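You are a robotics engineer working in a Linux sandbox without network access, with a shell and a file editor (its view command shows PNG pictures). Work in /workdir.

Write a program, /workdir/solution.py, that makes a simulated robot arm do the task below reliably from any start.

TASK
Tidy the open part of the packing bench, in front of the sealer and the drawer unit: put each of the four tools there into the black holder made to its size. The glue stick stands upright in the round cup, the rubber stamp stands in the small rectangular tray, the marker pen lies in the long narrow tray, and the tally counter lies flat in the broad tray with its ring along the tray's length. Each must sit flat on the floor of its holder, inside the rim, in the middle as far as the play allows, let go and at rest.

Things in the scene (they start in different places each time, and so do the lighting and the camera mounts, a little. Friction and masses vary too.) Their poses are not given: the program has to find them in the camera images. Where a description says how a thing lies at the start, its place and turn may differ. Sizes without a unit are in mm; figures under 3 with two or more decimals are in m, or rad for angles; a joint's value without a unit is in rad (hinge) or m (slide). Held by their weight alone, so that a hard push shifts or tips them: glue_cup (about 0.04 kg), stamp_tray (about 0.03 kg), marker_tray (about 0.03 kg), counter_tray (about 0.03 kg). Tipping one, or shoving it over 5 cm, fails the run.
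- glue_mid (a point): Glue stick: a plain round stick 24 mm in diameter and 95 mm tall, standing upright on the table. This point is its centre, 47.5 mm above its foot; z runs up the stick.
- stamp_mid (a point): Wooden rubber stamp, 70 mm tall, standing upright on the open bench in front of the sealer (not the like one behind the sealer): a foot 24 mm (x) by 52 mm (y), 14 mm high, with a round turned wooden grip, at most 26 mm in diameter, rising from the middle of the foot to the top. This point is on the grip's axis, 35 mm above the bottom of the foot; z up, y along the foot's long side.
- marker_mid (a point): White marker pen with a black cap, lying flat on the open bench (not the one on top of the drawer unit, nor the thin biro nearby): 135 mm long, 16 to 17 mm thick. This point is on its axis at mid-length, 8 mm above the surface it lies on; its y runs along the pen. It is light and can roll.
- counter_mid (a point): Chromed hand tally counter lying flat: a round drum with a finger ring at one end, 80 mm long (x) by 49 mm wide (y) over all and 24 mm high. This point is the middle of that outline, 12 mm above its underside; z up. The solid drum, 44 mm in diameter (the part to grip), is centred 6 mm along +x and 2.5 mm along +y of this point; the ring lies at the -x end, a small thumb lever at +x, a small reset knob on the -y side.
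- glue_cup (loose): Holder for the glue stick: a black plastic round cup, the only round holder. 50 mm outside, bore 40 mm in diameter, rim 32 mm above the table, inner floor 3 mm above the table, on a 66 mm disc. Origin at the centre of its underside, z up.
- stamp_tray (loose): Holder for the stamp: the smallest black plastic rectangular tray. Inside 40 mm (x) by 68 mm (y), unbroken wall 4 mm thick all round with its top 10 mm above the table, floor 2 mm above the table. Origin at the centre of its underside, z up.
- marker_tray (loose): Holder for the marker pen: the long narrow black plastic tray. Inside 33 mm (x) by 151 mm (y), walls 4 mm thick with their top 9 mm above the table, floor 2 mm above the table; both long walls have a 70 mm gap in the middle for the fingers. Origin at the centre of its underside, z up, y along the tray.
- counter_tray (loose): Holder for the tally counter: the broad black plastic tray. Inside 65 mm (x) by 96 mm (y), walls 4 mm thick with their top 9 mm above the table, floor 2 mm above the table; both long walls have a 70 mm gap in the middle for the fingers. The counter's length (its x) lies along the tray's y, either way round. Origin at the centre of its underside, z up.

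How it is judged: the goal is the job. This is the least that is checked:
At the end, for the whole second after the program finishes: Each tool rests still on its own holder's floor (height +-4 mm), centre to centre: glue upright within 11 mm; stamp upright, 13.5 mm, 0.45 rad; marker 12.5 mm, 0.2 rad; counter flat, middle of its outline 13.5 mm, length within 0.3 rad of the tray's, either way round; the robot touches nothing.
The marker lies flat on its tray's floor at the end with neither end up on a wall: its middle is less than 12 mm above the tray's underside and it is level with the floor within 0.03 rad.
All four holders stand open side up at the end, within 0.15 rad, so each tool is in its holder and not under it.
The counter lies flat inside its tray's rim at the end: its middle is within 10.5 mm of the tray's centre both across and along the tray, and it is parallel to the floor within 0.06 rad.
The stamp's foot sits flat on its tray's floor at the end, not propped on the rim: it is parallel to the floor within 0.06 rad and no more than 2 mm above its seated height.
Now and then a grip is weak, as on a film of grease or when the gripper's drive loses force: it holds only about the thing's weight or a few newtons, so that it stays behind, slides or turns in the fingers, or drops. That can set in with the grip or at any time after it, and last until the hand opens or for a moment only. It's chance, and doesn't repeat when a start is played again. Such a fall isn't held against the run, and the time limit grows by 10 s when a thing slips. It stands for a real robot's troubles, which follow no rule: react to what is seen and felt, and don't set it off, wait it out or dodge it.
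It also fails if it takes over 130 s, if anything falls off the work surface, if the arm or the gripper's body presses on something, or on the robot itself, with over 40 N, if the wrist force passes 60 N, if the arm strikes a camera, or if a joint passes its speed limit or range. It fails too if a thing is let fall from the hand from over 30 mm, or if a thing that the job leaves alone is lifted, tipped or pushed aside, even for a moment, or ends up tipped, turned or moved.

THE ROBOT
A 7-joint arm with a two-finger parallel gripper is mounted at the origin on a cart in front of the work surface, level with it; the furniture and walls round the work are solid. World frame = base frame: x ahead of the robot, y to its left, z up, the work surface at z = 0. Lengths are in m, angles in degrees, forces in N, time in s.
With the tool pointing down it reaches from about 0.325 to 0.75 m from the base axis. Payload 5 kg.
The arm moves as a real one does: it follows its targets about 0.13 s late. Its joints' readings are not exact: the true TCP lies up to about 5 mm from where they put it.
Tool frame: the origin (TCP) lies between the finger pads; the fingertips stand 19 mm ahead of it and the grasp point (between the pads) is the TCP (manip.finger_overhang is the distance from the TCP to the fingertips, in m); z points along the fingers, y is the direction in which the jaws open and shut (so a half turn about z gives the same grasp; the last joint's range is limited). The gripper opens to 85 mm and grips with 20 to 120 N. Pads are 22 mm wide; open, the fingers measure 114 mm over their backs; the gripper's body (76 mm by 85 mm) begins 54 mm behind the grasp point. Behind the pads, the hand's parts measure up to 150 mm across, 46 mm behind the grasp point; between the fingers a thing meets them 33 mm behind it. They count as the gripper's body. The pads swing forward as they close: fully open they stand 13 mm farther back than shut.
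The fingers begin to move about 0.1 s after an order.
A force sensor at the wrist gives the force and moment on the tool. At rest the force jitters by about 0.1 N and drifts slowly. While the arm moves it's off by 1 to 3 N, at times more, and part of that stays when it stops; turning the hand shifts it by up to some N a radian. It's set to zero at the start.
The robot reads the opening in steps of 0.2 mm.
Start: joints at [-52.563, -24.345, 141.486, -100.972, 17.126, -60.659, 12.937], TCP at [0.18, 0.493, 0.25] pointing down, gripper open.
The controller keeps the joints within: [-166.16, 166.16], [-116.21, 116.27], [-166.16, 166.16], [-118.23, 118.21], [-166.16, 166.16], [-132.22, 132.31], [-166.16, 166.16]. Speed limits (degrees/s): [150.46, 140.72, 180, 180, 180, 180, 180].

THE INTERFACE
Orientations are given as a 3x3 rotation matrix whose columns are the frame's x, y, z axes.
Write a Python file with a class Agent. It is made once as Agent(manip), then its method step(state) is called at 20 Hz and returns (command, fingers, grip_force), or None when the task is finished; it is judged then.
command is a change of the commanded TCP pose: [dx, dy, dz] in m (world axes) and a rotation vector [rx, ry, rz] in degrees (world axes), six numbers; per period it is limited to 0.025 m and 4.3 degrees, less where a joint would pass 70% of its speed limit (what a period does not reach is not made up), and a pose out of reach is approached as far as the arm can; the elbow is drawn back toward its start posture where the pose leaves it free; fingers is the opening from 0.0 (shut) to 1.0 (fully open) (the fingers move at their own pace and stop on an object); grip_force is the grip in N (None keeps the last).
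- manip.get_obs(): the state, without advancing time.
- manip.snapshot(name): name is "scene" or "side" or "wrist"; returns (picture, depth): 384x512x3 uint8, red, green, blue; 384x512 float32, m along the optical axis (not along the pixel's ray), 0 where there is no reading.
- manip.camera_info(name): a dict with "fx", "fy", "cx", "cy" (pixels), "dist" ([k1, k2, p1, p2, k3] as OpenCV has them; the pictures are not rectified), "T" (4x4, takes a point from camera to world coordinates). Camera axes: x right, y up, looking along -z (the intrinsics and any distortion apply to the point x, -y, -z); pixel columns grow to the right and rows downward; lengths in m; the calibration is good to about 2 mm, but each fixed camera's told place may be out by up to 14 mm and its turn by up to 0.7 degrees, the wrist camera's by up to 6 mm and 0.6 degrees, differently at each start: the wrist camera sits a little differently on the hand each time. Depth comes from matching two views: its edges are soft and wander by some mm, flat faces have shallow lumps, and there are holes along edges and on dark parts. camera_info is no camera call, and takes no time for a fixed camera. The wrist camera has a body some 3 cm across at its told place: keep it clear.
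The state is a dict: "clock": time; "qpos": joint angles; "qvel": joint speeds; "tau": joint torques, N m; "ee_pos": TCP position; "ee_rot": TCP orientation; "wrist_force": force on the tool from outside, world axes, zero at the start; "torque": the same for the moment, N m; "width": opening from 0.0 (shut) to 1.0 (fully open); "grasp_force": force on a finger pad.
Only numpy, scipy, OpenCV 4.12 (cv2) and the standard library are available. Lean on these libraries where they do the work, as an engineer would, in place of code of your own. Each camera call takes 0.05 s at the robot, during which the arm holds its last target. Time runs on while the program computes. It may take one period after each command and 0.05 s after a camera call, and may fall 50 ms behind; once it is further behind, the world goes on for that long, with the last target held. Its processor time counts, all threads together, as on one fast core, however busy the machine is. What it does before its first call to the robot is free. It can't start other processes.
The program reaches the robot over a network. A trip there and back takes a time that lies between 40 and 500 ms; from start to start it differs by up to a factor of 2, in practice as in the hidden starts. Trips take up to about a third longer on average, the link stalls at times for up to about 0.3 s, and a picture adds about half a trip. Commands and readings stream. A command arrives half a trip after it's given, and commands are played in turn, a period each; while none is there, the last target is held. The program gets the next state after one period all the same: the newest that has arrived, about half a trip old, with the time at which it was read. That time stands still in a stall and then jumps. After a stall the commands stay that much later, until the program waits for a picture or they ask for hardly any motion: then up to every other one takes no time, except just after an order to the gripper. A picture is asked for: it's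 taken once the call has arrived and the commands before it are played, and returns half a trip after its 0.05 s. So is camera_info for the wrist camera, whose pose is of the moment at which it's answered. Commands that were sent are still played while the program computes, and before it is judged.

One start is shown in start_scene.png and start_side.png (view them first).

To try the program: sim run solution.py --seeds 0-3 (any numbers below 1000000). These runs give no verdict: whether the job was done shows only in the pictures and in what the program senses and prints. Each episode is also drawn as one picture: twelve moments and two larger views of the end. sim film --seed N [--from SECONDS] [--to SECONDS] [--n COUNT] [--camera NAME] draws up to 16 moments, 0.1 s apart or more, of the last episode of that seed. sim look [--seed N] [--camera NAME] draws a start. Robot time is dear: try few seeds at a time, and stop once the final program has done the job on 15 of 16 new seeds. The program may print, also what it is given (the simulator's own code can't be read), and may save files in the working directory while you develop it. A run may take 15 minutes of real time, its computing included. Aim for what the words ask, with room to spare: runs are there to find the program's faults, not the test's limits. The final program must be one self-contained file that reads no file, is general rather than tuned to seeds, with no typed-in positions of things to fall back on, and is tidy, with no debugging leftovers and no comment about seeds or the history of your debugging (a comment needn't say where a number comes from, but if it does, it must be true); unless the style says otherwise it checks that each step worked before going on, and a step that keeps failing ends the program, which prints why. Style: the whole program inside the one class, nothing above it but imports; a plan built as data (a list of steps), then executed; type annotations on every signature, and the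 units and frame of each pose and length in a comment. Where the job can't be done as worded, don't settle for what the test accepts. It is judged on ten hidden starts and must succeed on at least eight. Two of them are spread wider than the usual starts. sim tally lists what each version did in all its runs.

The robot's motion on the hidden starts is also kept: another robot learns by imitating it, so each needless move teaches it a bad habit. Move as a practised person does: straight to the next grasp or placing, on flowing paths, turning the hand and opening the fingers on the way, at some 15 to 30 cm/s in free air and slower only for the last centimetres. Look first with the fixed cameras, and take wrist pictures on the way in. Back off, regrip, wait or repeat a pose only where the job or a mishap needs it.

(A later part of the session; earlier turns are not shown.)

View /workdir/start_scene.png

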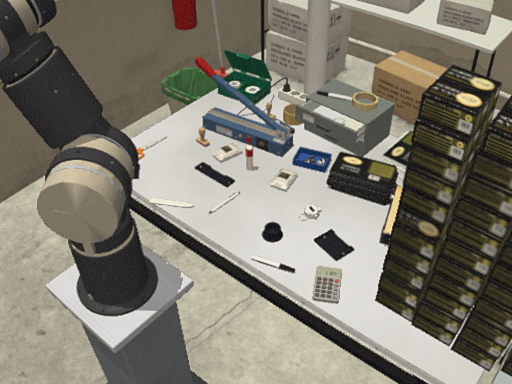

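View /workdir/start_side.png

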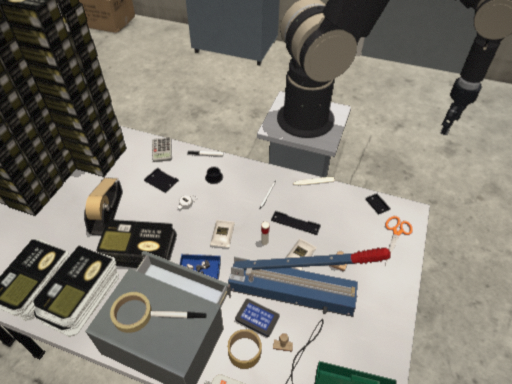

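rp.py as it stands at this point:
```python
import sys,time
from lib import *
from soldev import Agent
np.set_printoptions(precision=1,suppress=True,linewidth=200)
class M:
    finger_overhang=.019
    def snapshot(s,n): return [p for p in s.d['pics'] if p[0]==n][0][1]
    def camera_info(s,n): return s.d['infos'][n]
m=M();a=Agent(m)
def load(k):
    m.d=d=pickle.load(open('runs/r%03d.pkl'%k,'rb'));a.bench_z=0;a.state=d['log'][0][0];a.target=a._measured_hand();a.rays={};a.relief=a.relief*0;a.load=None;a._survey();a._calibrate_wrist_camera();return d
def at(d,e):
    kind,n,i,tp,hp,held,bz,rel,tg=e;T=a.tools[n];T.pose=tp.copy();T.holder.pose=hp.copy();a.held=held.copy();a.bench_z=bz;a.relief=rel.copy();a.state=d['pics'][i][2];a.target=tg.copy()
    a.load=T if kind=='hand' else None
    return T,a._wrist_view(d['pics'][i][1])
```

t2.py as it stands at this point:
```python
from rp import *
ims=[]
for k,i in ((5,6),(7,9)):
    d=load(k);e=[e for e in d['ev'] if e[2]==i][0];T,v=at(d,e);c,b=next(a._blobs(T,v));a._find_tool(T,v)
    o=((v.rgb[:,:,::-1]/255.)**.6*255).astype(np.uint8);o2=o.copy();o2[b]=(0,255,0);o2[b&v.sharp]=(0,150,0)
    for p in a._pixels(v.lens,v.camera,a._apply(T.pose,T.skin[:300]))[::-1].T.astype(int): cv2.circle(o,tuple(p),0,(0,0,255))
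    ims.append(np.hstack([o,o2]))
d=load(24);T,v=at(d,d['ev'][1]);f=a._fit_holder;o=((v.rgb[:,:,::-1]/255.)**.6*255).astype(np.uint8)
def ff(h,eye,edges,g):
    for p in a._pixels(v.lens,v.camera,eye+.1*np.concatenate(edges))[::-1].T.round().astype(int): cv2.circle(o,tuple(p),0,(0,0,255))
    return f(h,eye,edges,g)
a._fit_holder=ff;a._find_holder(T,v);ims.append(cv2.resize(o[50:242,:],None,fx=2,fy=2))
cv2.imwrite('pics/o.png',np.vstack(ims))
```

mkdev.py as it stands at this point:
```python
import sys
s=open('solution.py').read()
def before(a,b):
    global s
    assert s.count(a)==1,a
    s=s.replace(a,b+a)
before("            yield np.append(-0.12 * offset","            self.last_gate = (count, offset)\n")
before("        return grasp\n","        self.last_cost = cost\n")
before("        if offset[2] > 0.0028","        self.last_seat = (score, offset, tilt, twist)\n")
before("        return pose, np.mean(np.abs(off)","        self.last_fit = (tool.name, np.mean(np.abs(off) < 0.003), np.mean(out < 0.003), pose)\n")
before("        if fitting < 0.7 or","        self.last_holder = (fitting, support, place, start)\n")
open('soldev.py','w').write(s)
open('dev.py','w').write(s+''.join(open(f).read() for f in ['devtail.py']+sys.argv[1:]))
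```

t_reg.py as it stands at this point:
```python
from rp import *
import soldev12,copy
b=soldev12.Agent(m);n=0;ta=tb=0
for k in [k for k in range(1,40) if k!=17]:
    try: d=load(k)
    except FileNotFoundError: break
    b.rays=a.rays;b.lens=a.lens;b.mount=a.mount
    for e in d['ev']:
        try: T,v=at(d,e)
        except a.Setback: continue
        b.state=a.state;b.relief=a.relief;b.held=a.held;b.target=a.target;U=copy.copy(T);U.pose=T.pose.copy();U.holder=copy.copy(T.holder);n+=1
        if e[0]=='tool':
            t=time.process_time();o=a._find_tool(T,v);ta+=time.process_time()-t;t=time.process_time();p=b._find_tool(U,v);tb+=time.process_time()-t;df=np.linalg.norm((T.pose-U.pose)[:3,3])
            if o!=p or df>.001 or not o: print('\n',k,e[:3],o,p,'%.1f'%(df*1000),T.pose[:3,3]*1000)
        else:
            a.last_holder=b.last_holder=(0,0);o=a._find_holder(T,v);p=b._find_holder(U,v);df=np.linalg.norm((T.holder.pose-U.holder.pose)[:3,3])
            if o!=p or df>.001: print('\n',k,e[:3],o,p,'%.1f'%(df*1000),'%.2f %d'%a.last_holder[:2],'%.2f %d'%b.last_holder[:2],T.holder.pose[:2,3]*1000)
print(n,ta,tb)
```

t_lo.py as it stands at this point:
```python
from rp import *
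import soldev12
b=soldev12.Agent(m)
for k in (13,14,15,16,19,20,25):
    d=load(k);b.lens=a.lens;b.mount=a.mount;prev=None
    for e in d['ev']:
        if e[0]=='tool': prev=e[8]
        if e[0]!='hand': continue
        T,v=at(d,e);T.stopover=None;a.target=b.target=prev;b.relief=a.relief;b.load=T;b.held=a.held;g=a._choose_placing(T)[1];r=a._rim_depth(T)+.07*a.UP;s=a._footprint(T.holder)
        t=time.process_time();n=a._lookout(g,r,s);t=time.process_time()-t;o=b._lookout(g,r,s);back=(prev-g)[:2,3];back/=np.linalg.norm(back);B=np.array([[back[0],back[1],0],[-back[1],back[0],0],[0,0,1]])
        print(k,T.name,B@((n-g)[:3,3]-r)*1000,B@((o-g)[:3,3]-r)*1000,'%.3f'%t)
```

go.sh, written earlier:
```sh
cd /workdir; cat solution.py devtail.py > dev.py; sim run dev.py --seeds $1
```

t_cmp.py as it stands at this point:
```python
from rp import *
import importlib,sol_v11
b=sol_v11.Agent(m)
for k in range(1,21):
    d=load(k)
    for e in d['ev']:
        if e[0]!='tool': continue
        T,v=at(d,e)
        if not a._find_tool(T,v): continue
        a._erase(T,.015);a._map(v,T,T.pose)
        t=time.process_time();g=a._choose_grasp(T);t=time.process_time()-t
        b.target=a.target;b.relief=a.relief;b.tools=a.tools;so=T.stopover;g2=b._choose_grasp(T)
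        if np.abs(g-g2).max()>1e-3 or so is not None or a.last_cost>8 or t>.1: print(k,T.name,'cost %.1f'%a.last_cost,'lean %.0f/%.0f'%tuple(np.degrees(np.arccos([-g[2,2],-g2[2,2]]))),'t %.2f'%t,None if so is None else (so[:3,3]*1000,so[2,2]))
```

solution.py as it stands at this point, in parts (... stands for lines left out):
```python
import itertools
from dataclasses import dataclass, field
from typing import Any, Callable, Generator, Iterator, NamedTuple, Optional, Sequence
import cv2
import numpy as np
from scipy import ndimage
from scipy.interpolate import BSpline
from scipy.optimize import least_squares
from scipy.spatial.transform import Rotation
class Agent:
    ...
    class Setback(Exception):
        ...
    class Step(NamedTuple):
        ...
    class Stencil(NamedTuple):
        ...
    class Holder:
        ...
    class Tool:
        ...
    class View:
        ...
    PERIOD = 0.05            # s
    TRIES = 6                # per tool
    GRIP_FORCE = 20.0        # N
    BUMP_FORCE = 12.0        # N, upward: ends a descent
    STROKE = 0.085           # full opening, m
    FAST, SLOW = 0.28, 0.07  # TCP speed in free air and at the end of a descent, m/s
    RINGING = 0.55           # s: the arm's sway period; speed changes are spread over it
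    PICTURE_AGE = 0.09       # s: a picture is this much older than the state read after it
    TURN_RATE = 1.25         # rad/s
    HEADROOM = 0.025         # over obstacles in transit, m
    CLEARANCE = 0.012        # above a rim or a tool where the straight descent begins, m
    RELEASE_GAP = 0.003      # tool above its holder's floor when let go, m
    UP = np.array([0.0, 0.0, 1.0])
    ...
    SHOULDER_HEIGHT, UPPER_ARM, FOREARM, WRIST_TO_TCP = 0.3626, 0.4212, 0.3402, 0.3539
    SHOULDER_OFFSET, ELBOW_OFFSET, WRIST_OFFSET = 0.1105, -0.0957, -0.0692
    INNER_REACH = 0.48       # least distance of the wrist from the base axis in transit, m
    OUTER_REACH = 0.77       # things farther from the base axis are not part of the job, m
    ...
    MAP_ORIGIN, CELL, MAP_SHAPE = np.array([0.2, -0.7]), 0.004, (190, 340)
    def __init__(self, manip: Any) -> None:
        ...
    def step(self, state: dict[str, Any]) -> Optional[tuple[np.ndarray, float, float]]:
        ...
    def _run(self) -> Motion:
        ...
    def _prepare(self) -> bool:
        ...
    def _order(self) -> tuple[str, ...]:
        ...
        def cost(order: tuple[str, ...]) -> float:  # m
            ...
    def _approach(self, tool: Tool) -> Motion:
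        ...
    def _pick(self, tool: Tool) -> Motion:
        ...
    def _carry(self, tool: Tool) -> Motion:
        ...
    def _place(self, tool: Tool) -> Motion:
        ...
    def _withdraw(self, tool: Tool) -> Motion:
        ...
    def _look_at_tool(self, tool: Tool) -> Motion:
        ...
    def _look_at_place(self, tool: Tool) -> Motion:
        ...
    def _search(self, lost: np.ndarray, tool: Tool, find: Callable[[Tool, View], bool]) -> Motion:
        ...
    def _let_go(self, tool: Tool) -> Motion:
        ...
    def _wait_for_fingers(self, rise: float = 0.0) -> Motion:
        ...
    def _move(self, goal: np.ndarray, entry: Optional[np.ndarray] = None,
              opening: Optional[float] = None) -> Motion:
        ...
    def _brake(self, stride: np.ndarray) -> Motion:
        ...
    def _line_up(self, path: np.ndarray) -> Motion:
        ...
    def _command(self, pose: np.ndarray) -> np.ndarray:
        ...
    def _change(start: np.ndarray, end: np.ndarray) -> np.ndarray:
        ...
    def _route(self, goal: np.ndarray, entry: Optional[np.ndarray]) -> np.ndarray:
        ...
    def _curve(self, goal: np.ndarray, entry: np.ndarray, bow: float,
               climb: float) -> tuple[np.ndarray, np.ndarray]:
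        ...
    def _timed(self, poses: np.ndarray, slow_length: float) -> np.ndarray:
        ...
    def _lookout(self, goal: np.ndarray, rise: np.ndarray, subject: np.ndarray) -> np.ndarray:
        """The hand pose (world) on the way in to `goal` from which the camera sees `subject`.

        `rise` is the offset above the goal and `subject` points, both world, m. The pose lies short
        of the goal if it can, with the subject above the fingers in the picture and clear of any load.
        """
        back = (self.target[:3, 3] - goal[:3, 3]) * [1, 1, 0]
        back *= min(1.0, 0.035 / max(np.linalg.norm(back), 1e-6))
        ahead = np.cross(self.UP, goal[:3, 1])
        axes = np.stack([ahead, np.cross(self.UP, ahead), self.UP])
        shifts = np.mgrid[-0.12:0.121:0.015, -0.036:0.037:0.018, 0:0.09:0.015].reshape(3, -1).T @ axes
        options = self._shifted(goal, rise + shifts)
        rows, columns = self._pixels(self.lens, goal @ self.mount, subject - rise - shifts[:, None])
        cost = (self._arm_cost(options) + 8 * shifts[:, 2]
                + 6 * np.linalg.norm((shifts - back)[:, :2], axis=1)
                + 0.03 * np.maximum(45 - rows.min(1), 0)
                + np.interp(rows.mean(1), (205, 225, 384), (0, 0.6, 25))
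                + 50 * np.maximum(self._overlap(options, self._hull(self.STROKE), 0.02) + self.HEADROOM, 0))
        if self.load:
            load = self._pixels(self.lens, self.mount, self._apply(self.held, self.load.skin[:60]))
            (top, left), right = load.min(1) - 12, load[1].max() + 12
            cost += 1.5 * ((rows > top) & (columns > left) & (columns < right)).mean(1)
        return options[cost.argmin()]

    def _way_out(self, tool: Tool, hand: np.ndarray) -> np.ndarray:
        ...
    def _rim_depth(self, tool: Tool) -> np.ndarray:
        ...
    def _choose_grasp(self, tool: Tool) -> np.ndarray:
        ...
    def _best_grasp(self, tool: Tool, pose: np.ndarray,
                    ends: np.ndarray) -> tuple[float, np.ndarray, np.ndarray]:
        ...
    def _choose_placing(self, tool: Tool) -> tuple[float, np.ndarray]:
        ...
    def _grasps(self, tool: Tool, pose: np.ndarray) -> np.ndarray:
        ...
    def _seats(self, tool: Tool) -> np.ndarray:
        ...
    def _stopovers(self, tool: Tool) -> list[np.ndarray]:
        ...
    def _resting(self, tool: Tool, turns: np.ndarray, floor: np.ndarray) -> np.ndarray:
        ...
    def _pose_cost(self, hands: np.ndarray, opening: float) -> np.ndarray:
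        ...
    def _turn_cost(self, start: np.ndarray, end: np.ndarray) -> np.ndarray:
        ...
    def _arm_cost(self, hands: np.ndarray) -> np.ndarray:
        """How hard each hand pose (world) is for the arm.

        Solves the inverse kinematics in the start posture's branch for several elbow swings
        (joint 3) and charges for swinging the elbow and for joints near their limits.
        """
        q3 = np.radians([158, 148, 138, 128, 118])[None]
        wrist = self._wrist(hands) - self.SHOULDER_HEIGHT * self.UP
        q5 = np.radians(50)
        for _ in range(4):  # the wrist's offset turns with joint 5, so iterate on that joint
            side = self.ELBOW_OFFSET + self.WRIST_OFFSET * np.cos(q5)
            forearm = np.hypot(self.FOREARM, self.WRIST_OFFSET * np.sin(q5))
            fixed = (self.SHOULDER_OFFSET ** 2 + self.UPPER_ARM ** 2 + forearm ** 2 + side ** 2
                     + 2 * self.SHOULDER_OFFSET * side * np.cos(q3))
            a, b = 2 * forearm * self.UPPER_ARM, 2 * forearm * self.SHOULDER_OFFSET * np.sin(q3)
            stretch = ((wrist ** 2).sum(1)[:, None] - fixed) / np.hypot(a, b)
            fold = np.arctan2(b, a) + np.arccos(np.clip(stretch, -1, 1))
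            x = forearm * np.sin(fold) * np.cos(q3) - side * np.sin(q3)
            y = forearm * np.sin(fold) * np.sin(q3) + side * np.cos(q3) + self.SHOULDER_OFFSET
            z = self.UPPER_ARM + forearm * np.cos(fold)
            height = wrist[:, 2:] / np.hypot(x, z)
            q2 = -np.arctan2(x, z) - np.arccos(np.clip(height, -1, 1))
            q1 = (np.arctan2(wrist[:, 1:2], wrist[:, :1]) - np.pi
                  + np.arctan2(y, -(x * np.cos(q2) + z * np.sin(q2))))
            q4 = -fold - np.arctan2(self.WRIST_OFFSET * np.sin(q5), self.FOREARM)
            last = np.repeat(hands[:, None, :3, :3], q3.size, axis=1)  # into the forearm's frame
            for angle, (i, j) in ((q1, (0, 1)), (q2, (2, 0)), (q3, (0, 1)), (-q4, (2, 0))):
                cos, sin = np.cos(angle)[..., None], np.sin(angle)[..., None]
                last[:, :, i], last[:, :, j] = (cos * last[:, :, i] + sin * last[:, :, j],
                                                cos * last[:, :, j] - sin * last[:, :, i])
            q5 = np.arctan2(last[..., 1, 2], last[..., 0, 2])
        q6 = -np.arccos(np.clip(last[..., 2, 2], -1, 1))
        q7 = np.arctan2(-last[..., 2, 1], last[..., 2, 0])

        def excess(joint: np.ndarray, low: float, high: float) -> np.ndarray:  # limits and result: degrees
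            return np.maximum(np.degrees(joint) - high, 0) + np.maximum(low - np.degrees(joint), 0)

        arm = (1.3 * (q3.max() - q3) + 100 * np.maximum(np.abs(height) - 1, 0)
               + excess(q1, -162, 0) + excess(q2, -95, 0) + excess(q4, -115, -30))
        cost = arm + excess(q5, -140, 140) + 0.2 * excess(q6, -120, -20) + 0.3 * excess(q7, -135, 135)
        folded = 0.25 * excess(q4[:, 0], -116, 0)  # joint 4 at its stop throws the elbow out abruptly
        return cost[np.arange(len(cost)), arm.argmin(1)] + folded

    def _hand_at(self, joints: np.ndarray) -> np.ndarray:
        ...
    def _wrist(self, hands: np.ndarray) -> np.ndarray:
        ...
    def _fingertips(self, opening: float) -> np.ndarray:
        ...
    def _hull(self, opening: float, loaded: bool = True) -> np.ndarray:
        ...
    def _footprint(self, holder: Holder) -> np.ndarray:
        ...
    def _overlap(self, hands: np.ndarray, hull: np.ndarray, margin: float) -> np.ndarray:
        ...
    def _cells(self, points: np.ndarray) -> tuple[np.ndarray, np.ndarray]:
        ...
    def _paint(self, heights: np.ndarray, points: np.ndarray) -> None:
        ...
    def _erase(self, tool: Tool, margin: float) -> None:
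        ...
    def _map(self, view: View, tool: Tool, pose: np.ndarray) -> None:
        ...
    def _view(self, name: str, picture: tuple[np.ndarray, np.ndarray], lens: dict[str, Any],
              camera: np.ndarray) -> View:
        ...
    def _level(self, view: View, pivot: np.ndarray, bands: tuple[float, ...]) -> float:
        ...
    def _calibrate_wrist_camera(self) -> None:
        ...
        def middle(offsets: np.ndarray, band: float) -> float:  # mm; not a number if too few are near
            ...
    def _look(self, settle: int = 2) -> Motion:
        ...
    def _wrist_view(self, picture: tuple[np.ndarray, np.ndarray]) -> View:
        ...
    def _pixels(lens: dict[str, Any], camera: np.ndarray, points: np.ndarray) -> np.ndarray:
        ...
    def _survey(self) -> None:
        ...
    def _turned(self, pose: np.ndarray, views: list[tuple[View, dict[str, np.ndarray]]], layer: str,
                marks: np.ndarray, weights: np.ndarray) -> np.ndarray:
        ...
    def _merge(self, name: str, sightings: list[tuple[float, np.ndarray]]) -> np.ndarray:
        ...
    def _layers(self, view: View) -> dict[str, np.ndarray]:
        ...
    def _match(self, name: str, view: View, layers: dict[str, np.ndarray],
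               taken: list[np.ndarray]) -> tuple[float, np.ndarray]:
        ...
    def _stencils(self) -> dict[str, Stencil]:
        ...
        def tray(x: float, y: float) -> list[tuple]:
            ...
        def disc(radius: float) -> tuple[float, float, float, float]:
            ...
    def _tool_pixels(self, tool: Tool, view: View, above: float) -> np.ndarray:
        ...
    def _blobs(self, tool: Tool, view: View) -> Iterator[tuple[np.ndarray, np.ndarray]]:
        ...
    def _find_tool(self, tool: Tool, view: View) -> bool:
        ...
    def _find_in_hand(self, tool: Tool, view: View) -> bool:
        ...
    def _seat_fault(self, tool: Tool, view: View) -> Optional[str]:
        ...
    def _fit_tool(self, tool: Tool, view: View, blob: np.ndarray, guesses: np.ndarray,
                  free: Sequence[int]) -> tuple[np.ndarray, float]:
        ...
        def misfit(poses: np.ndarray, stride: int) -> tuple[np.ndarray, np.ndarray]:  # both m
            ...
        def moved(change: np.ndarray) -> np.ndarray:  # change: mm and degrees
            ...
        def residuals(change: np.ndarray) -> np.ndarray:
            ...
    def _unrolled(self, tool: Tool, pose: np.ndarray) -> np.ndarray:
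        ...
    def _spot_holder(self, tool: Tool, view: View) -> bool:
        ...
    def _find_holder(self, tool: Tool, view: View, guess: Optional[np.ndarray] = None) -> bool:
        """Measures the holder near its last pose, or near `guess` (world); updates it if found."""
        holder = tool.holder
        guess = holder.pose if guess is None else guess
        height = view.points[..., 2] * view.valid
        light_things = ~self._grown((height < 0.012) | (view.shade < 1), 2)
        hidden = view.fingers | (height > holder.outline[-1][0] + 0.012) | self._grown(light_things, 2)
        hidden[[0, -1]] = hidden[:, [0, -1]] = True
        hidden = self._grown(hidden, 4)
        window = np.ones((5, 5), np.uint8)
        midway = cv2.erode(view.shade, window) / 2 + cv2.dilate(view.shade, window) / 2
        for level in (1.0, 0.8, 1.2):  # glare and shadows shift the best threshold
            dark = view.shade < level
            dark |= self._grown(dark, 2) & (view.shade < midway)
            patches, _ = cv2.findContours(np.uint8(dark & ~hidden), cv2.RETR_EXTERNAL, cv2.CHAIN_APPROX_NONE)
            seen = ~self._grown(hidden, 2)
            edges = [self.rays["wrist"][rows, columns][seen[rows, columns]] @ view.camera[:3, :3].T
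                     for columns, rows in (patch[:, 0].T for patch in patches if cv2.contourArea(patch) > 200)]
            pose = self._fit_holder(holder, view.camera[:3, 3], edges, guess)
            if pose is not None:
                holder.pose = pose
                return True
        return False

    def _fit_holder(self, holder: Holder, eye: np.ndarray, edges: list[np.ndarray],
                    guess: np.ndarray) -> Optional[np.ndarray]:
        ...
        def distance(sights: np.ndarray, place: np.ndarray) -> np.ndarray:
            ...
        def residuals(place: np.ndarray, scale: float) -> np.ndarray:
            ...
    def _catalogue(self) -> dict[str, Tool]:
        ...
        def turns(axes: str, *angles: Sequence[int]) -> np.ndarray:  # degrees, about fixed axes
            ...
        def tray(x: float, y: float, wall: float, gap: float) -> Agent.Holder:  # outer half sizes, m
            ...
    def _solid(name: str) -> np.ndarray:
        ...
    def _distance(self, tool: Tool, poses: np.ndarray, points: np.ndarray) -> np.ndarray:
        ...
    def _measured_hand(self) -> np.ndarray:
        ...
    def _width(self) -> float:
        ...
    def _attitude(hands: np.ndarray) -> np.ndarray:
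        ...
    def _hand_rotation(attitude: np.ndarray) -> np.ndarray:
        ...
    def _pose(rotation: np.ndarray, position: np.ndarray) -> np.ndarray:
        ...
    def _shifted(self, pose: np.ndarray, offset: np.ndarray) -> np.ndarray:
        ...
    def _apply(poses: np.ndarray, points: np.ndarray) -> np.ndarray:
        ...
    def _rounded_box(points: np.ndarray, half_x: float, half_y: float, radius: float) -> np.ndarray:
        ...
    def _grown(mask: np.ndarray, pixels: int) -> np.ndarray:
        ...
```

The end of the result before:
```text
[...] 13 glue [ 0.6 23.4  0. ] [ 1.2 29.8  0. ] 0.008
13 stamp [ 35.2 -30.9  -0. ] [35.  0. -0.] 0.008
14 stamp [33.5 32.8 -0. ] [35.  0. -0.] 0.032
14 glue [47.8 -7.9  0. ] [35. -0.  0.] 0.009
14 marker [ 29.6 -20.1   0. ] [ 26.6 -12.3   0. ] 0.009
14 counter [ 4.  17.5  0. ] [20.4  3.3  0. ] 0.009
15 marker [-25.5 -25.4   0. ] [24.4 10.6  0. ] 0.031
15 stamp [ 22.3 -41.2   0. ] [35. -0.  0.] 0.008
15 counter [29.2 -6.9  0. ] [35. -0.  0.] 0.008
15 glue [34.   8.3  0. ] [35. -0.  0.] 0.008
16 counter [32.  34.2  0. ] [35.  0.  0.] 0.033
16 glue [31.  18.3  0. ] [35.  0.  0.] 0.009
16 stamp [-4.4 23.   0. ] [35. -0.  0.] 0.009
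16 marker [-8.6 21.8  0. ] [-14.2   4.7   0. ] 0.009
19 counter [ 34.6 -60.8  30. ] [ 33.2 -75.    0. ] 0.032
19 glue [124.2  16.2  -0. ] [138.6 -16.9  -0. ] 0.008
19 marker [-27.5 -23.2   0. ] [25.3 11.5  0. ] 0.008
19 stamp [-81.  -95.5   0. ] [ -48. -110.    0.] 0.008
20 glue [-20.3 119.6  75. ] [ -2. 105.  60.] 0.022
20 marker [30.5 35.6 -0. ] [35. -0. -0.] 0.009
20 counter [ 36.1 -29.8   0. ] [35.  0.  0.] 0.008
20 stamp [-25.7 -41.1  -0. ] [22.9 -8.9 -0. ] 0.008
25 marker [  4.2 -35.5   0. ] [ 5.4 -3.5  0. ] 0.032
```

```bash
cd /workdir && cat > t2.py <<'EOF'
from rp import *
ims=[]
for k,j in ((25,-1),(25,1)):
    d=load(k);T,v=at(d,d['ev'][j]);f=a._fit_holder;S=2;o=cv2.resize(((v.rgb[:,:,::-1]/255.)**.6*255).astype(np.uint8),None,fx=S,fy=S)
    def ff(h,eye,edges,g):
        print([len(e) for e in edges])
        for p in ((a._pixels(v.lens,v.camera,eye+.1*np.concatenate(edges))[::-1].T+.5)*S).astype(int): cv2.circle(o,tuple(p),1,(0,0,255))
        return f(h,eye,edges,g)
    a._fit_holder=ff;print(a._find_holder(T,v),T.holder.pose[:2,3]*1000,a.last_holder[:2]);del a._fit_holder
    for z,hx,hy,rad in T.holder.outline:
        cv2.polylines(o,[((a._pixels(v.lens,v.camera,a._apply(T.holder.pose,np.array([[hx,hy,z],[-hx,hy,z],[-hx,-hy,z],[hx,-hy,z]])))[::-1].T+.5)*S).astype(int)],True,(0,255,0))
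    ims.append(o)
cv2.imwrite('pics/o.png',np.hstack(ims))
EOF
python3 t2.py
```

View /workdir/pics/o.png

```text
[447, 72, 58, 204]
True [458.2 -90.1] (np.float64(0.7126760563380282), np.float64(58.0612202663137))
[211, 197, 64]
True [ 456.1 -102.9] (np.float64(1.0), np.float64(31.89698861056751))
```

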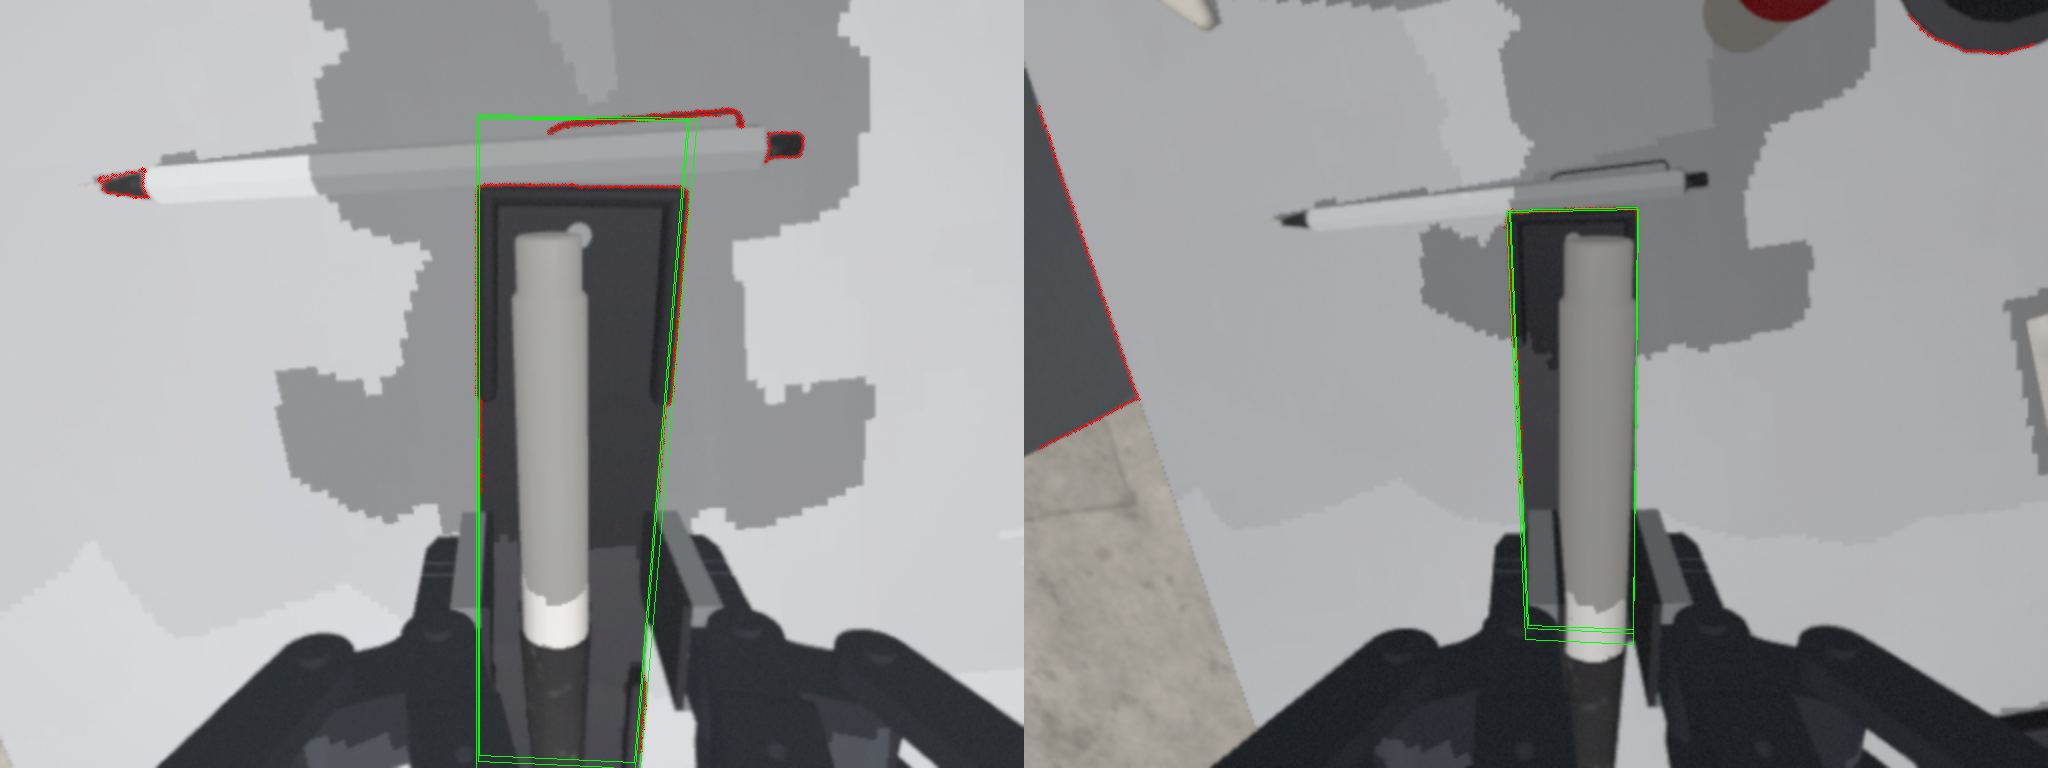

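```bash
cd /workdir && cat > p20.py <<'EOF'
s=open('solution.py').read()
def rep(a,b,n=1):
    global s
    assert s.count(a)==n,(a,s.count(a))
    s=s.replace(a,b)
rep('''            seen = ~self._grown(hidden, 2)
''','''            patches = [patch[:, 0] for patch in patches if cv2.contourArea(patch) > speck]
''')
rep('''for columns, rows in (patch[:, 0].T for patch in patches if cv2.contourArea(patch) > 200)]''','''for columns, rows in map(np.transpose, patches)]''')
rep('''        window = np.ones((5, 5), np.uint8)
''','''        seen, window = ~self._grown(hidden, 2), np.ones((5, 5), np.uint8)
        speck = (0.012 * view.lens["fx"] / view.camera[2, 3]) ** 2  # pixels in a 12 mm square
''')
rep("cost += 1.5 * ((rows > top)","cost += 0.6 * ((rows > top)")
open('solution.py','w').write(s)
EOF
python3 p20.py; python3 mkdev.py; python3 t_reg.py; python3 t_lo.py | cut -c1-60; bash go.sh 100-101
```

```text

 5 ('tool', 'marker', 6) True True 6.7 [ 642.1 -271.8    8. ]

 7 ('tool', 'marker', 9) True True 3.2 [ 529.2 -145.9    8. ]

 18 ('seat', 'glue', 17) True False 1.1 0.86 12 0.45 3 [603.2 279.6]

 23 ('tool', 'glue', 3) True False 9.0 [ 457.8 -543.    47.5]

 23 ('tool', 'glue', 4) True False 10.1 [ 457.2 -542.    47.5]

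 24 ('hand', 'marker', 4) True False 8.3 1.00 30 1.00 0 [ 456.1 -102.8]

 25 ('hand', 'marker', 4) True False 8.4 1.00 31 1.00 0 [ 456.1 -102.9]

 25 ('seat', 'marker', 7) True True 12.7 1.00 50 0.93 37 [ 456.4 -102.3]
287 3.989250519000015 2.908045651999984
13 counter [ 36.2 -14.5   0. ] [ 35.2 -15.    0. ] 0.031
13 marker [ 24.5 -30.4  15. ] [ 6.2 -8.4  0. ] 0.008
13 glue [ 0.6 23.4  0. ] [ 1.2 29.8  0. ] 0.008
13 stamp [ 35.6 -15.9  -0. ] [35.  0. -0.] 0.008
14 stamp [35.9  2.9 -0. ] [35.  0. -0.] 0.032
14 glue [47.8 -7.9  0. ] [35. -0.  0.] 0.008
14 marker [ 29.6 -20.1   0. ] [ 26.6 -12.3   0. ] 0.008
14 counter [ 4.  17.5  0. ] [20.4  3.3  0. ] 0.008
15 marker [-25.5 -25.4   0. ] [24.4 10.6  0. ] 0.032
15 stamp [ 27.9 -27.3   0. ] [35. -0.  0.] 0.008
15 counter [29.2 -6.9  0. ] [35. -0.  0.] 0.008
15 glue [34.   8.3  0. ] [35. -0.  0.] 0.009
16 counter [35.7  4.5  0. ] [35.  0.  0.] 0.033
16 glue [31.  18.3  0. ] [35.  0.  0.] 0.021
16 stamp [ 8.8 15.7  0. ] [35. -0.  0.] 0.009
16 marker [-8.6 21.8  0. ] [-14.2   4.7   0. ] 0.009
19 counter [ 34.2 -75.8   0. ] [ 33.2 -75.    0. ] 0.032
19 glue [124.2  16.2  -0. ] [138.6 -16.9  -0. ] 0.008
19 marker [-27.5 -23.2   0. ] [25.3 11.5  0. ] 0.009
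19 stamp [-81.  -95.5   0. ] [ -48. -110.    0.] 0.008
20 glue [-20.3 119.6  75. ] [ -2. 105.  60.] 0.031
20 marker [30.5 35.6 -0. ] [35. -0. -0.] 0.008
20 counter [36.   0.2  0. ] [35.  0.  0.] 0.008
20 stamp [ -2.9 -46.8  -0. ] [22.9 -8.9 -0. ] 0.009
25 marker [  4.2 -35.5   0. ] [ 5.4 -3.5  0. ] 0.032
seed 100: ran (32.26 s, 0.9 s of it while the program computed)
  peaks (forces smoothed over 0.04 s; joint_speed as a share of its limit): {'wrist_N': 3.43, 'joint_speed': 0.36}
  printed:
      3.0 find counter True [505.9 263.7  12. ] moved [-7.5 13.4] zz 1.00 dyaw 5 fit 1.00 1.00 lag [ 0.2 -2.4 -0.7]
      4.8     ~force 11.8 -> 20.3 w 41.6 z 24
      6.2   held True [ 0.5 -0.2 -0.6] [ 0.3 -0.6 -0. ] fit 1.00 1.00 w 41.6 lag [0.4 3.  2.4]
      6.2   holder True [412.9 196.7] moved [-7.3  6.4] 0.96 53
      7.8   holder False [412.9 196.7] moved [0. 0.] 0.56 85
      7.8   seat 1.00 [2. 3. 0.] tilt 0.006 twist 0.049 lean 4 q [-105.  -46.  155. -115.   40.  -32.   -7.] lag [0.1 0.4 0.5]
    7.8 s: the counter is seated, 3.6 mm off centre.
      9.5 find marker True [472.6 103.5   8. ] moved [-7.1 -1. ] zz 1.00 dyaw -5 fit 1.00 1.00 lag [ 0.6 -0.8  2.2]
     12.8   held True [1.5 0.2 0.3] [-5.4 -0.5 -0. ] fit 1.00 1.00 w 14.6 lag [-0.6 -0.5  0.6]
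     12.8   holder True [588.4  45.4] moved [-5.1  8.5] 0.99 39
     14.5   holder True [587.9  45.2] moved [-0.6 -0.2] 1.00 50
     14.5   seat 1.00 [ 0.6 -0.1 -1.3] tilt 0.002 twist 0.017 lean 2 q [-138.  -51.  162.  -95.   24.  -37. -103.] lag [0.4 0.  0.9]
    14.5 s: the marker is seated, 0.6 mm off centre.
     16.4 find stamp True [ 448.8 -129.    35. ] moved [-7.7  5.7] zz 1.00 dyaw 10 fit 1.00 1.00 lag [0.3 0.2 0. ]
     19.8   held True [0.6 0.7 0.1] [-0.7  1.3 -0.1] fit 1.00 1.00 w 23.3 lag [-0.1  0.   1.1]
     19.8   holder True [ 393.8 -233.1] moved [-4.5  9.2] 1.00 47
     21.4   holder True [ 393.5 -233.1] moved [-0.3 -0. ] 1.00 39
     21.4   seat 1.00 [ 1.4 -0.8 -0.4] tilt 0.007 twist 0.042 lean 4 q [-162.  -39.  156. -117.   38.  -32. -113.] lag [0.6 0.2 0.7]
    21.4 s: the stamp is seated, 1.6 mm off centre.
     21.4   grasp cost 23.3 lean 40 stopover None
     23.7 find glue True [ 457.8 -542.8   47.5] moved [-5.1  7.6] zz 1.00 dyaw -87 fit 1.00 1.00 lag [-1.   0.   1.6]
     23.7   grasp cost 10.9 lean 40 stopover None
     28.1   held True [1.1 0.6 0.5] [ 0.1  0.  -0.1] fit 1.00 1.00 w 23.5 lag [-0.4 -0.9  0.5]
     28.1   holder True [ 520.4 -269.2] moved [-5.  9.] 0.98 32
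     30.1   holder True [ 521.  -270.4] moved [ 0.6 -1.2] 0.97 50
     30.1   seat 0.97 [ 0.2  1.  -1.3] tilt 0.012 twist 0.000 lean 40 q [-134.  -68.  138. -103.    8.  -42.  -64.] lag [0.2 0.1 0.4]
    30.1 s: the glue is seated, 1.0 mm off centre.
    All four tools are in their holders.
    saved r026
seed 101: ran (36.4 s, 0.87 s of it while the program computed)
  peaks (forces smoothed over 0.04 s; joint_speed as a share of its limit): {'wrist_N': 8.17, 'joint_speed': 0.59}
  printed:
      3.3 find marker True [612.4 266.9   8. ] moved [  0.7 -24.6] zz 1.00 dyaw 8 fit 1.00 1.00 lag [-0.2 -1.7 -0.9]
      7.8   held True [-0.3  0.2 -0.5] [-2.4 -0.7  0.1] fit 1.00 1.00 w 14.6 lag [0.  0.4 0.5]
      7.8   holder True [ 456.6 -102.2] moved [-1.5 -7.5] 1.00 30
     10.0   holder True [ 456.5 -102.1] moved [-0.1  0.2] 1.00 51
     10.0   seat 0.94 [-0.3  0.4 -1.2] tilt 0.004 twist 0.030 lean 2 q [-147.  -44.  162. -115.   31.  -28.  -91.] lag [ 0.4 -0.4  0.2]
    10.0 s: the marker is seated, 0.5 mm off centre.
     11.7 find glue True [525.5  23.6  47.5] moved [-3.4 -5.5] zz 1.00 dyaw 73 fit 0.99 1.00 lag [-0.6 -1.7 -0.1]
     14.9   held True [0.7 0.2 0.6] [ 0.4 -0.3  0. ] fit 1.00 1.00 w 23.7 lag [ 0.2 -0.   0.8]
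     14.9   holder True [598.7  31.7] moved [  0.  -12.4] 1.00 39
     16.8   holder True [598.6  31.4] moved [-0.2 -0.2] 1.00 39
     16.8   seat 1.00 [ 0.7  0.5 -1.1] tilt 0.005 twist 0.000 lean 1 q [-135.  -48.  154.  -91.   27.  -46.  -67.] lag [0.1 0.4 0.5]
    16.8 s: the glue is seated, 0.9 mm off centre.
     18.7 find stamp True [408.4 236.2  35. ] moved [ 2.2 -8.3] zz 1.00 dyaw 4 fit 1.00 1.00 lag [0.5 1.6 1.3]
     21.0     ~force 19.6 -> 14.3 w 23.5 z 61
     23.5   held True [ 0.5  0.3 -0.1] [-0.8  0.2  0.1] fit 1.00 1.00 w 23.7 lag [-0.9 -0.2  0.3]
     23.5   holder True [ 603.5 -272.9] moved [-4.  -8.8] 1.00 51
     25.1   holder True [ 603.5 -274.4] moved [ 0.  -1.5] 1.00 45
     25.1   seat 1.00 [ 0.9 -0.  -0.4] tilt 0.005 twist 0.003 lean 5 q [-164.  -56.  157.  -81.   20.  -46. -125.] lag [0.2 0.4 0.2]
    25.1 s: the stamp is seated, 0.9 mm off centre.
     25.1   grasp cost 10.7 lean 15 stopover None
     26.9 find counter True [ 534.4 -441.4   12. ] moved [-12.5 -15.6] zz 1.00 dyaw -1 fit 0.99 1.00 lag [0.1 0.1 0.8]
     26.9   grasp cost 11.4 lean 15 stopover None
     29.3     gate held 33 [-3.   7.7] [-166.  -84.  115.  -69.   57.  -65.  -97.]
     32.7   held True [ 0.5 -6.2 -1.3] [ 0.1 -0.8 -0.1] fit 1.00 1.00 w 41.0 lag [ 0.3 -0.1  0.2]
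     32.7   holder True [ 366.4 -295.1] moved [-4. -5.] 0.99 69
     34.3   holder True [ 366.5 -295.8] moved [ 0.1 -0.8] 0.82 71
     34.3   seat 1.00 [-0.   0.2  0.1] tilt 0.018 twist 0.028 lean 16 q [-163.  -76.  123.  -94.   63.  -69.  -31.] lag [-1.1 -0.5 -0.8]
    34.3 s: the counter is seated, 0.2 mm off centre.
    All four tools are in their holders.
    saved r027
seed 100 drawn, picture: /workdir/pics/film_46_100.png
seed 101 drawn, picture: /workdir/pics/film_46_101.png
2 run
```

```bash
cd /workdir && cat > t3.py <<'EOF'
from rp import *
d=load(int(sys.argv[1]));e=[e for e in d['ev'] if e[:2]==('tool','counter')][0];T,v=at(d,e);a._find_tool(T,v);a._erase(T,.015);a._map(v,T,T.pose)
G=a._grasps(T,T.pose);S=a._seats(T);np.set_printoptions(linewidth=250)
for j in range(4):
    g=G[j*25:j*25+25];P=S[None]@(np.linalg.inv(T.pose)@g)[:,None]
    print('jaw',g[12,:3,1].round(2));print(' arm ',a._arm_cost(g));print(' pick',np.minimum(a._pose_cost(g,.066),99));print(' plc ',np.minimum(a._pose_cost(P.reshape(-1,4,4),.06).reshape(25,-1).min(1),99))
EOF
python3 t3.py 27; python3 t3.py 21; python3 show.py 27 26.9 30.6 | awk 'NR%3==0'
```

```text
jaw [0.6 0.8 0. ]
 arm  [53.8 51.7 33.5 18.8  4.5  4.   4.6  5.6  6.9 10.4 14.7 19.3 24.1 29.6 36.9 44.7 75.5 75.5 75.5 76.2 78.1 80.4 82.8 85.3 87.9]
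 pick [99.  58.3 37.8 22.5  7.5  6.4  6.5  7.   7.9 11.  15.1 19.4 24.1 40.1 99.  99.  99.  99.  99.  99.  93.6 99.  99.  99.  99. ]
 plc  [44.6 12.3  6.6  6.5  6.3  6.3  6.   5.5  4.8  4.2  2.7  1.1  0.5  2.8  4.8  6.4  7.4  8.   7.9  7.4  8.   6.9  8.4  6.8  7.7]
jaw [-0.8  0.6  0. ]
 arm  [76.4 62.6 51.8 47.6 43.8 40.1 36.5 32.9 29.5 26.1 22.8 19.6 16.5 13.7 11.   8.6  6.4  4.5  2.9  1.6  0.7  0.7  0.7  0.7  2.9]
 pick [99.  99.  99.  99.  99.  99.  99.  99.  99.  99.  99.  99.  16.5 13.8 11.4  9.2  7.4  5.9  4.7  4.   3.7  4.3  5.1  5.8  8.8]
 plc  [57.8 25.7 21.  17.  13.5 10.3  7.4  4.8  2.3  1.4  1.1  0.6  1.1  1.1  2.9  2.6  5.9  9.5 13.3 17.3 21.7 26.8 33.2 40.6 57.2]
jaw [-0.6 -0.8  0. ]
 arm  [81.6 78.7 75.8 73.1 70.5 68.3 67.4 66.9 66.7 33.4 24.9 20.3 16.5 13.4 10.8  8.6  6.9  5.6  4.6  4.   4.5 18.8 33.5 51.7 53.8]
 pick [99.  99.  99.  99.  99.  99.  99.  99.  99.  99.  99.  30.9 16.5 13.6 11.2  9.3  7.9  7.   6.5  6.4  7.5 22.5 37.8 56.9 59.7]
 plc  [40.8  8.2  8.4  6.9  8.   7.4  7.9  8.   7.4  7.1  5.6  1.1  0.5  1.5  2.7  3.9  4.8  5.5  6.   6.3  6.3  6.5  6.6  6.4  7.5]
jaw [ 0.8 -0.6  0. ]
 arm  [ 2.7  0.7  0.7  0.7  0.7  1.6  2.9  4.5  6.4  8.6 11.  13.7 16.5 19.6 22.8 26.1 29.5 32.9 36.5 40.1 43.8 47.6 51.8 62.6 76.4]
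 pick [65.6 16.6  7.7  5.6  4.7  4.5  4.9  5.9  7.4  9.2 11.4 13.8 16.5 99.  99.  99.  99.  99.  99.  99.  99.  99.  99.  99.  99. ]
 plc  [71.9 28.1 23.2 19.3 15.3 12.   9.   6.2  3.7  1.6  1.1  0.8  0.5  3.5  2.6  4.2  4.2  7.6 11.3 15.1 19.3 23.8 30.3 37.4 45. ]
jaw [-0.1  1.   0. ]
 arm  [48.1 47.  45.9 42.2 39.4 35.9 31.7 27.  22.  17.9 14.9 12.3 10.   8.2  6.7  5.6  4.9  4.5  4.4  4.7  5.2  6.6  8.  13.1 14.9]
 pick [94.9 53.7 50.6 46.2 42.7 38.6 33.9 28.7 23.3 18.7 15.5 12.7 10.3  8.6  7.3  6.5  6.1  6.2  6.6  7.4  8.5 10.5 12.6 18.5 21.2]
 plc  [55.4 23.3 14.  12.3 12.  12.2 12.7 13.7 15.  16.7 29.  99.  99.  99.  31.5 14.8 13.1 11.7 10.7 10.1  9.9 10.1 11.6 12.8 16. ]
jaw [-1.  -0.1  0. ]
 arm  [75.9 54.7 48.8 44.2 40.1 36.2 32.4 28.7 25.  21.2 17.5 13.8 10.   6.4  4.5  9.  15.1 18.2 22.7 25.  34.8 45.4 47.4 62.3 36.8]
 pick [99.  99.  99.  99.  99.  99.  99.  99.  99.  99.  18.2 13.9 10.   6.6  4.9  9.7 16.1 19.6 24.6 27.4 37.8 49.1 51.7 67.4 42.8]
 plc  [96.6 58.  38.3 22.4 10.  10.4 10.9 11.7 15.2 19.4 34.  99.  99.  99.  15.7 13.4 11.7 10.4  9.5  9.   8.7 25.2 40.6 62.6 59.3]
jaw [ 0.1 -1.   0. ]
 arm  [11.3 10.   7.5  6.6  5.2  4.7  4.4  4.5  4.9  5.6  6.7  8.2 10.  12.3 14.9 17.9 22.  27.  33.3 38.8 43.3 46.8 52.7 54.2 55.5]
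 pick [58.1 16.7 12.2 10.5  8.5  7.4  6.6  6.2  6.1  6.5  7.3  8.6 10.3 12.7 15.5 18.7 23.3 28.7 35.4 41.5 46.6 50.8 57.4 59.7 61.8]
 plc  [41.4 12.8 11.6 10.1  9.9 10.1 10.7 11.7 13.1 14.8 16.8 99.  99.  99.  33.5 31.2 15.  13.7 12.7 12.2 12.  12.3 14.  23.3 29.9]
jaw [1.  0.1 0. ]
 arm  [36.8 62.3 48.6 45.4 34.8 26.8 25.2 31.3 25.6 21.  14.9 17.5 21.6 25.7 29.9 34.1 38.3 41.8 44.9 47.9 50.9 53.8 56.2 59.6 77. ]
 pick [83.3 68.7 52.9 49.1 37.8 29.2 27.1 32.8 26.6 21.6 15.3 17.6 21.6 25.9 30.6 99.  99.  99.  99.  99.  99.  99.  99.  99.  99. ]
 plc  [88.2 62.9 40.6 25.2  8.7  9.   9.5 10.4 13.4 17.5 21.7 99.  99.  99.  27.6 14.9 13.1 11.7 10.9 10.4 10.  22.4 38.3 54.  59.4]
27.08 [ 544.4 -372.7  114.8] [ 543.7 -384.2  107.3] w 65.9/66 g 0.0 [ 0.6  0.6 -0.5] [-163.  -64.  136.  -75.   29.  -61.  -80.]
27.23 [ 546.4 -375.8  113.2] [ 543.9 -402.    95.4] w 65.9/66 g 0.0 [ 1.1  0.6 -0.4] [-164.  -64.  135.  -74.   30.  -61.  -81.]
27.38 [ 547.7 -387.7  105.6] [ 543.9 -421.4   79.6] w 65.9/66 g 0.0 [ 1.  -0.2 -1.2] [-165.  -66.  133.  -72.   33.  -62.  -83.]
27.53 [ 545.7 -406.2   97.8] [ 543.1 -433.9   59.5] w 65.9/66 g 0.0 [ 2.8  0.  -0. ] [-166.  -74.  123.  -68.   46.  -66.  -91.]
27.68 [ 531.2 -424.5   71.4] [ 542.2 -435.1   48.3] w 65.9/66 g 0.0 [-1.1 -1.8 -0.9] [-166.  -82.  115.  -68.   54.  -67.  -95.]
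27.83 [ 528.5 -420.7   47.3] [ 542.2 -435.1   48.3] w 65.9/66 g 0.0 [ 0.7 -0.3 -2. ] [-166.  -84.  115.  -69.   57.  -66.  -97.]
27.98 [ 535.5 -419.3   53.4] [ 542.2 -435.1   48.3] w 65.9/66 g 0.0 [ 0.9 -1.5 -0.9] [-166.  -83.  115.  -69.   57.  -66.  -97.]
28.07 [ 537.9 -419.    56.8] [ 542.2 -435.1   48.3] w 65.9/66 g 0.0 [ 0.4 -0.3 -0.5] [-166.  -83.  115.  -69.   57.  -66.  -97.]
28.28 [ 535.9 -420.    53.1] [ 542.2 -435.1   48.3] w 65.9/66 g 0.0 [ 0.9  0.1 -0.9] [-166.  -83.  115.  -69.   58.  -66.  -97.]
28.43 [ 534.  -421.2   50.1] [ 542.2 -435.1   48.3] w 65.9/66 g 0.0 [ 0.3 -0.2 -0.5] [-166.  -84.  115.  -69.   58.  -66.  -97.]
28.58 [ 535.1 -422.3   50.9] [ 542.2 -435.1   48.3] w 65.9/66 g 0.0 [ 1.1 -0.2 -1.5] [-166.  -84.  115.  -69.   58.  -65.  -97.]
28.73 [ 536.  -423.8   52.1] [ 542.2 -435.1   48.3] w 65.9/66 g 0.0 [ 0.5 -0.8 -1.1] [-166.  -84.  115.  -69.   58.  -65.  -97.]
28.88 [ 537.4 -424.6   52.2] [ 542.2 -435.1   48.3] w 65.9/66 g 0.0 [ 0.4 -0.1 -1.1] [-166.  -84.  115.  -69.   57.  -65.  -97.]
28.90 [ 537.6 -424.7   52.2] [ 542.2 -435.1   48.3] w 65.9/66 g 0.0 [ 0.8 -0.2 -0.9] [-166.  -84.  115.  -69.   57.  -65.  -97.]
29.18 [ 539.  -426.    51.7] [ 542.2 -435.1   48.3] w 65.9/66 g 0.0 [ 0.3 -0.4 -0.7] [-166.  -84.  115.  -69.   57.  -65.  -97.]
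29.33 [ 539.4 -426.7   51.8] [ 541.8 -435.5   44.1] w 65.9/66 g 0.0 [ 0.  -0.2 -0.9] [-166.  -84.  115.  -69.   57.  -65.  -97.]
29.48 [ 540.  -427.5   51.9] [ 541.1 -436.5   34.7] w 65.9/66 g 0.0 [ 0.  -0.6 -1.3] [-166.  -84.  115.  -69.   57.  -64.  -97.]
29.63 [ 540.4 -428.2   51.8] [ 540.6 -437.2   28.1] w 65.9/66 g 0.0 [ 0.   0.6 -1.1] [-166.  -84.  115.  -69.   57.  -64.  -97.]
29.78 [ 541.6 -428.6   46. ] [ 540.3 -437.6   24.4] w 65.9/66 g 0.0 [ 1.1 -0.1 -1. ] [-166.  -84.  115.  -69.   58.  -64.  -97.]
29.93 [ 538.5 -429.    35. ] [ 540.2 -437.7   23.7] w 65.9/0 g 0.0 [ 0.4  0.4 -1.8] [-166.  -86.  115.  -69.   58.  -63.  -97.]
30.08 [ 537.3 -429.3   28.5] [ 540.2 -437.7   24.6] w 65.9/0 g 0.0 [ 1.  -0.3 -0.9] [-166.  -86.  115.  -69.   59.  -63.  -97.]
30.23 [ 538.1 -429.1   26.9] [ 540.2 -437.7   25.5] w 65.9/0 g 0.0 [ 0.6  0.  -0.9] [-166.  -86.  115.  -69.   60.  -63.  -98.]
30.38 [ 537.9 -430.4   28.2] [ 540.2 -437.7   26.1] w 50.5/0 g 0.0 [ 0.5  0.2 -1.3] [-166.  -86.  115.  -69.   60.  -63.  -98.]
30.53 [ 537.8 -429.8   28.4] [ 540.2 -437.7   27.4] w 41.0/0 g 20.0 [ 0.4  0.2 -2.5] [-166.  -86.  115.  -69.   59.  -63.  -97.]
```

```bash
cd /workdir && cp solution.py sol_v11.py && python3 - <<'EOF'
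s=open('solution.py').read()
a='''               + excess(q1, -162, 0) + excess(q2, -95, 0)'''
assert a in s
s=s.replace(a,'''               + excess(q1, -162, 0) + 1.5 * excess(q1, -166, 0) + excess(q2, -95, 0)''')
open('solution.py','w').write(s)
EOF
python3 mkdev.py; sed -i 's/range(1,21)/range(1,28)/; s/ or t>.1:/:/' t_cmp.py; sed -i 's/(so\[:3,3\]\*1000,so\[2,2\])/(so[0,:3,3]*1000,so[0,2,2])/' t_cmp.py; python3 t_cmp.py 2>&1
```

```text
3 counter cost 19.8 lean 35/30 t 0.09 None
6 counter cost 11.5 lean 20/20 t 0.02 None
15 counter cost 11.7 lean 40/30 t 0.01 None
18 glue cost 8.4 lean 40/40 t 0.02 None
18 glue cost 8.4 lean 40/40 t 0.02 None
19 counter cost 22.1 lean 35/30 t 0.07 None
19 glue cost 8.5 lean 40/40 t 0.03 None
19 glue cost 8.5 lean 40/40 t 0.02 None
19 stamp cost 14.3 lean 47/47 t 0.01 None
20 glue cost 9.6 lean 45/45 t 0.04 None
20 glue cost 9.5 lean 45/45 t 0.02 None
21 counter cost 22.0 lean 35/30 t 0.06 None
21 glue cost 8.5 lean 40/40 t 0.03 None
21 glue cost 8.5 lean 40/40 t 0.02 None
21 stamp cost 14.2 lean 47/47 t 0.01 None
22 counter cost 22.1 lean 35/30 t 0.06 None
22 glue cost 8.5 lean 40/40 t 0.02 None
22 glue cost 8.5 lean 40/40 t 0.02 None
22 stamp cost 14.3 lean 47/47 t 0.01 None
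23 glue cost 9.5 lean 35/35 t 0.12 None
23 glue cost 12.8 lean 35/35 t 0.12 None
26 glue cost 10.9 lean 40/40 t 0.10 None
27 counter cost 12.8 lean 25/15 t 0.01 None
```

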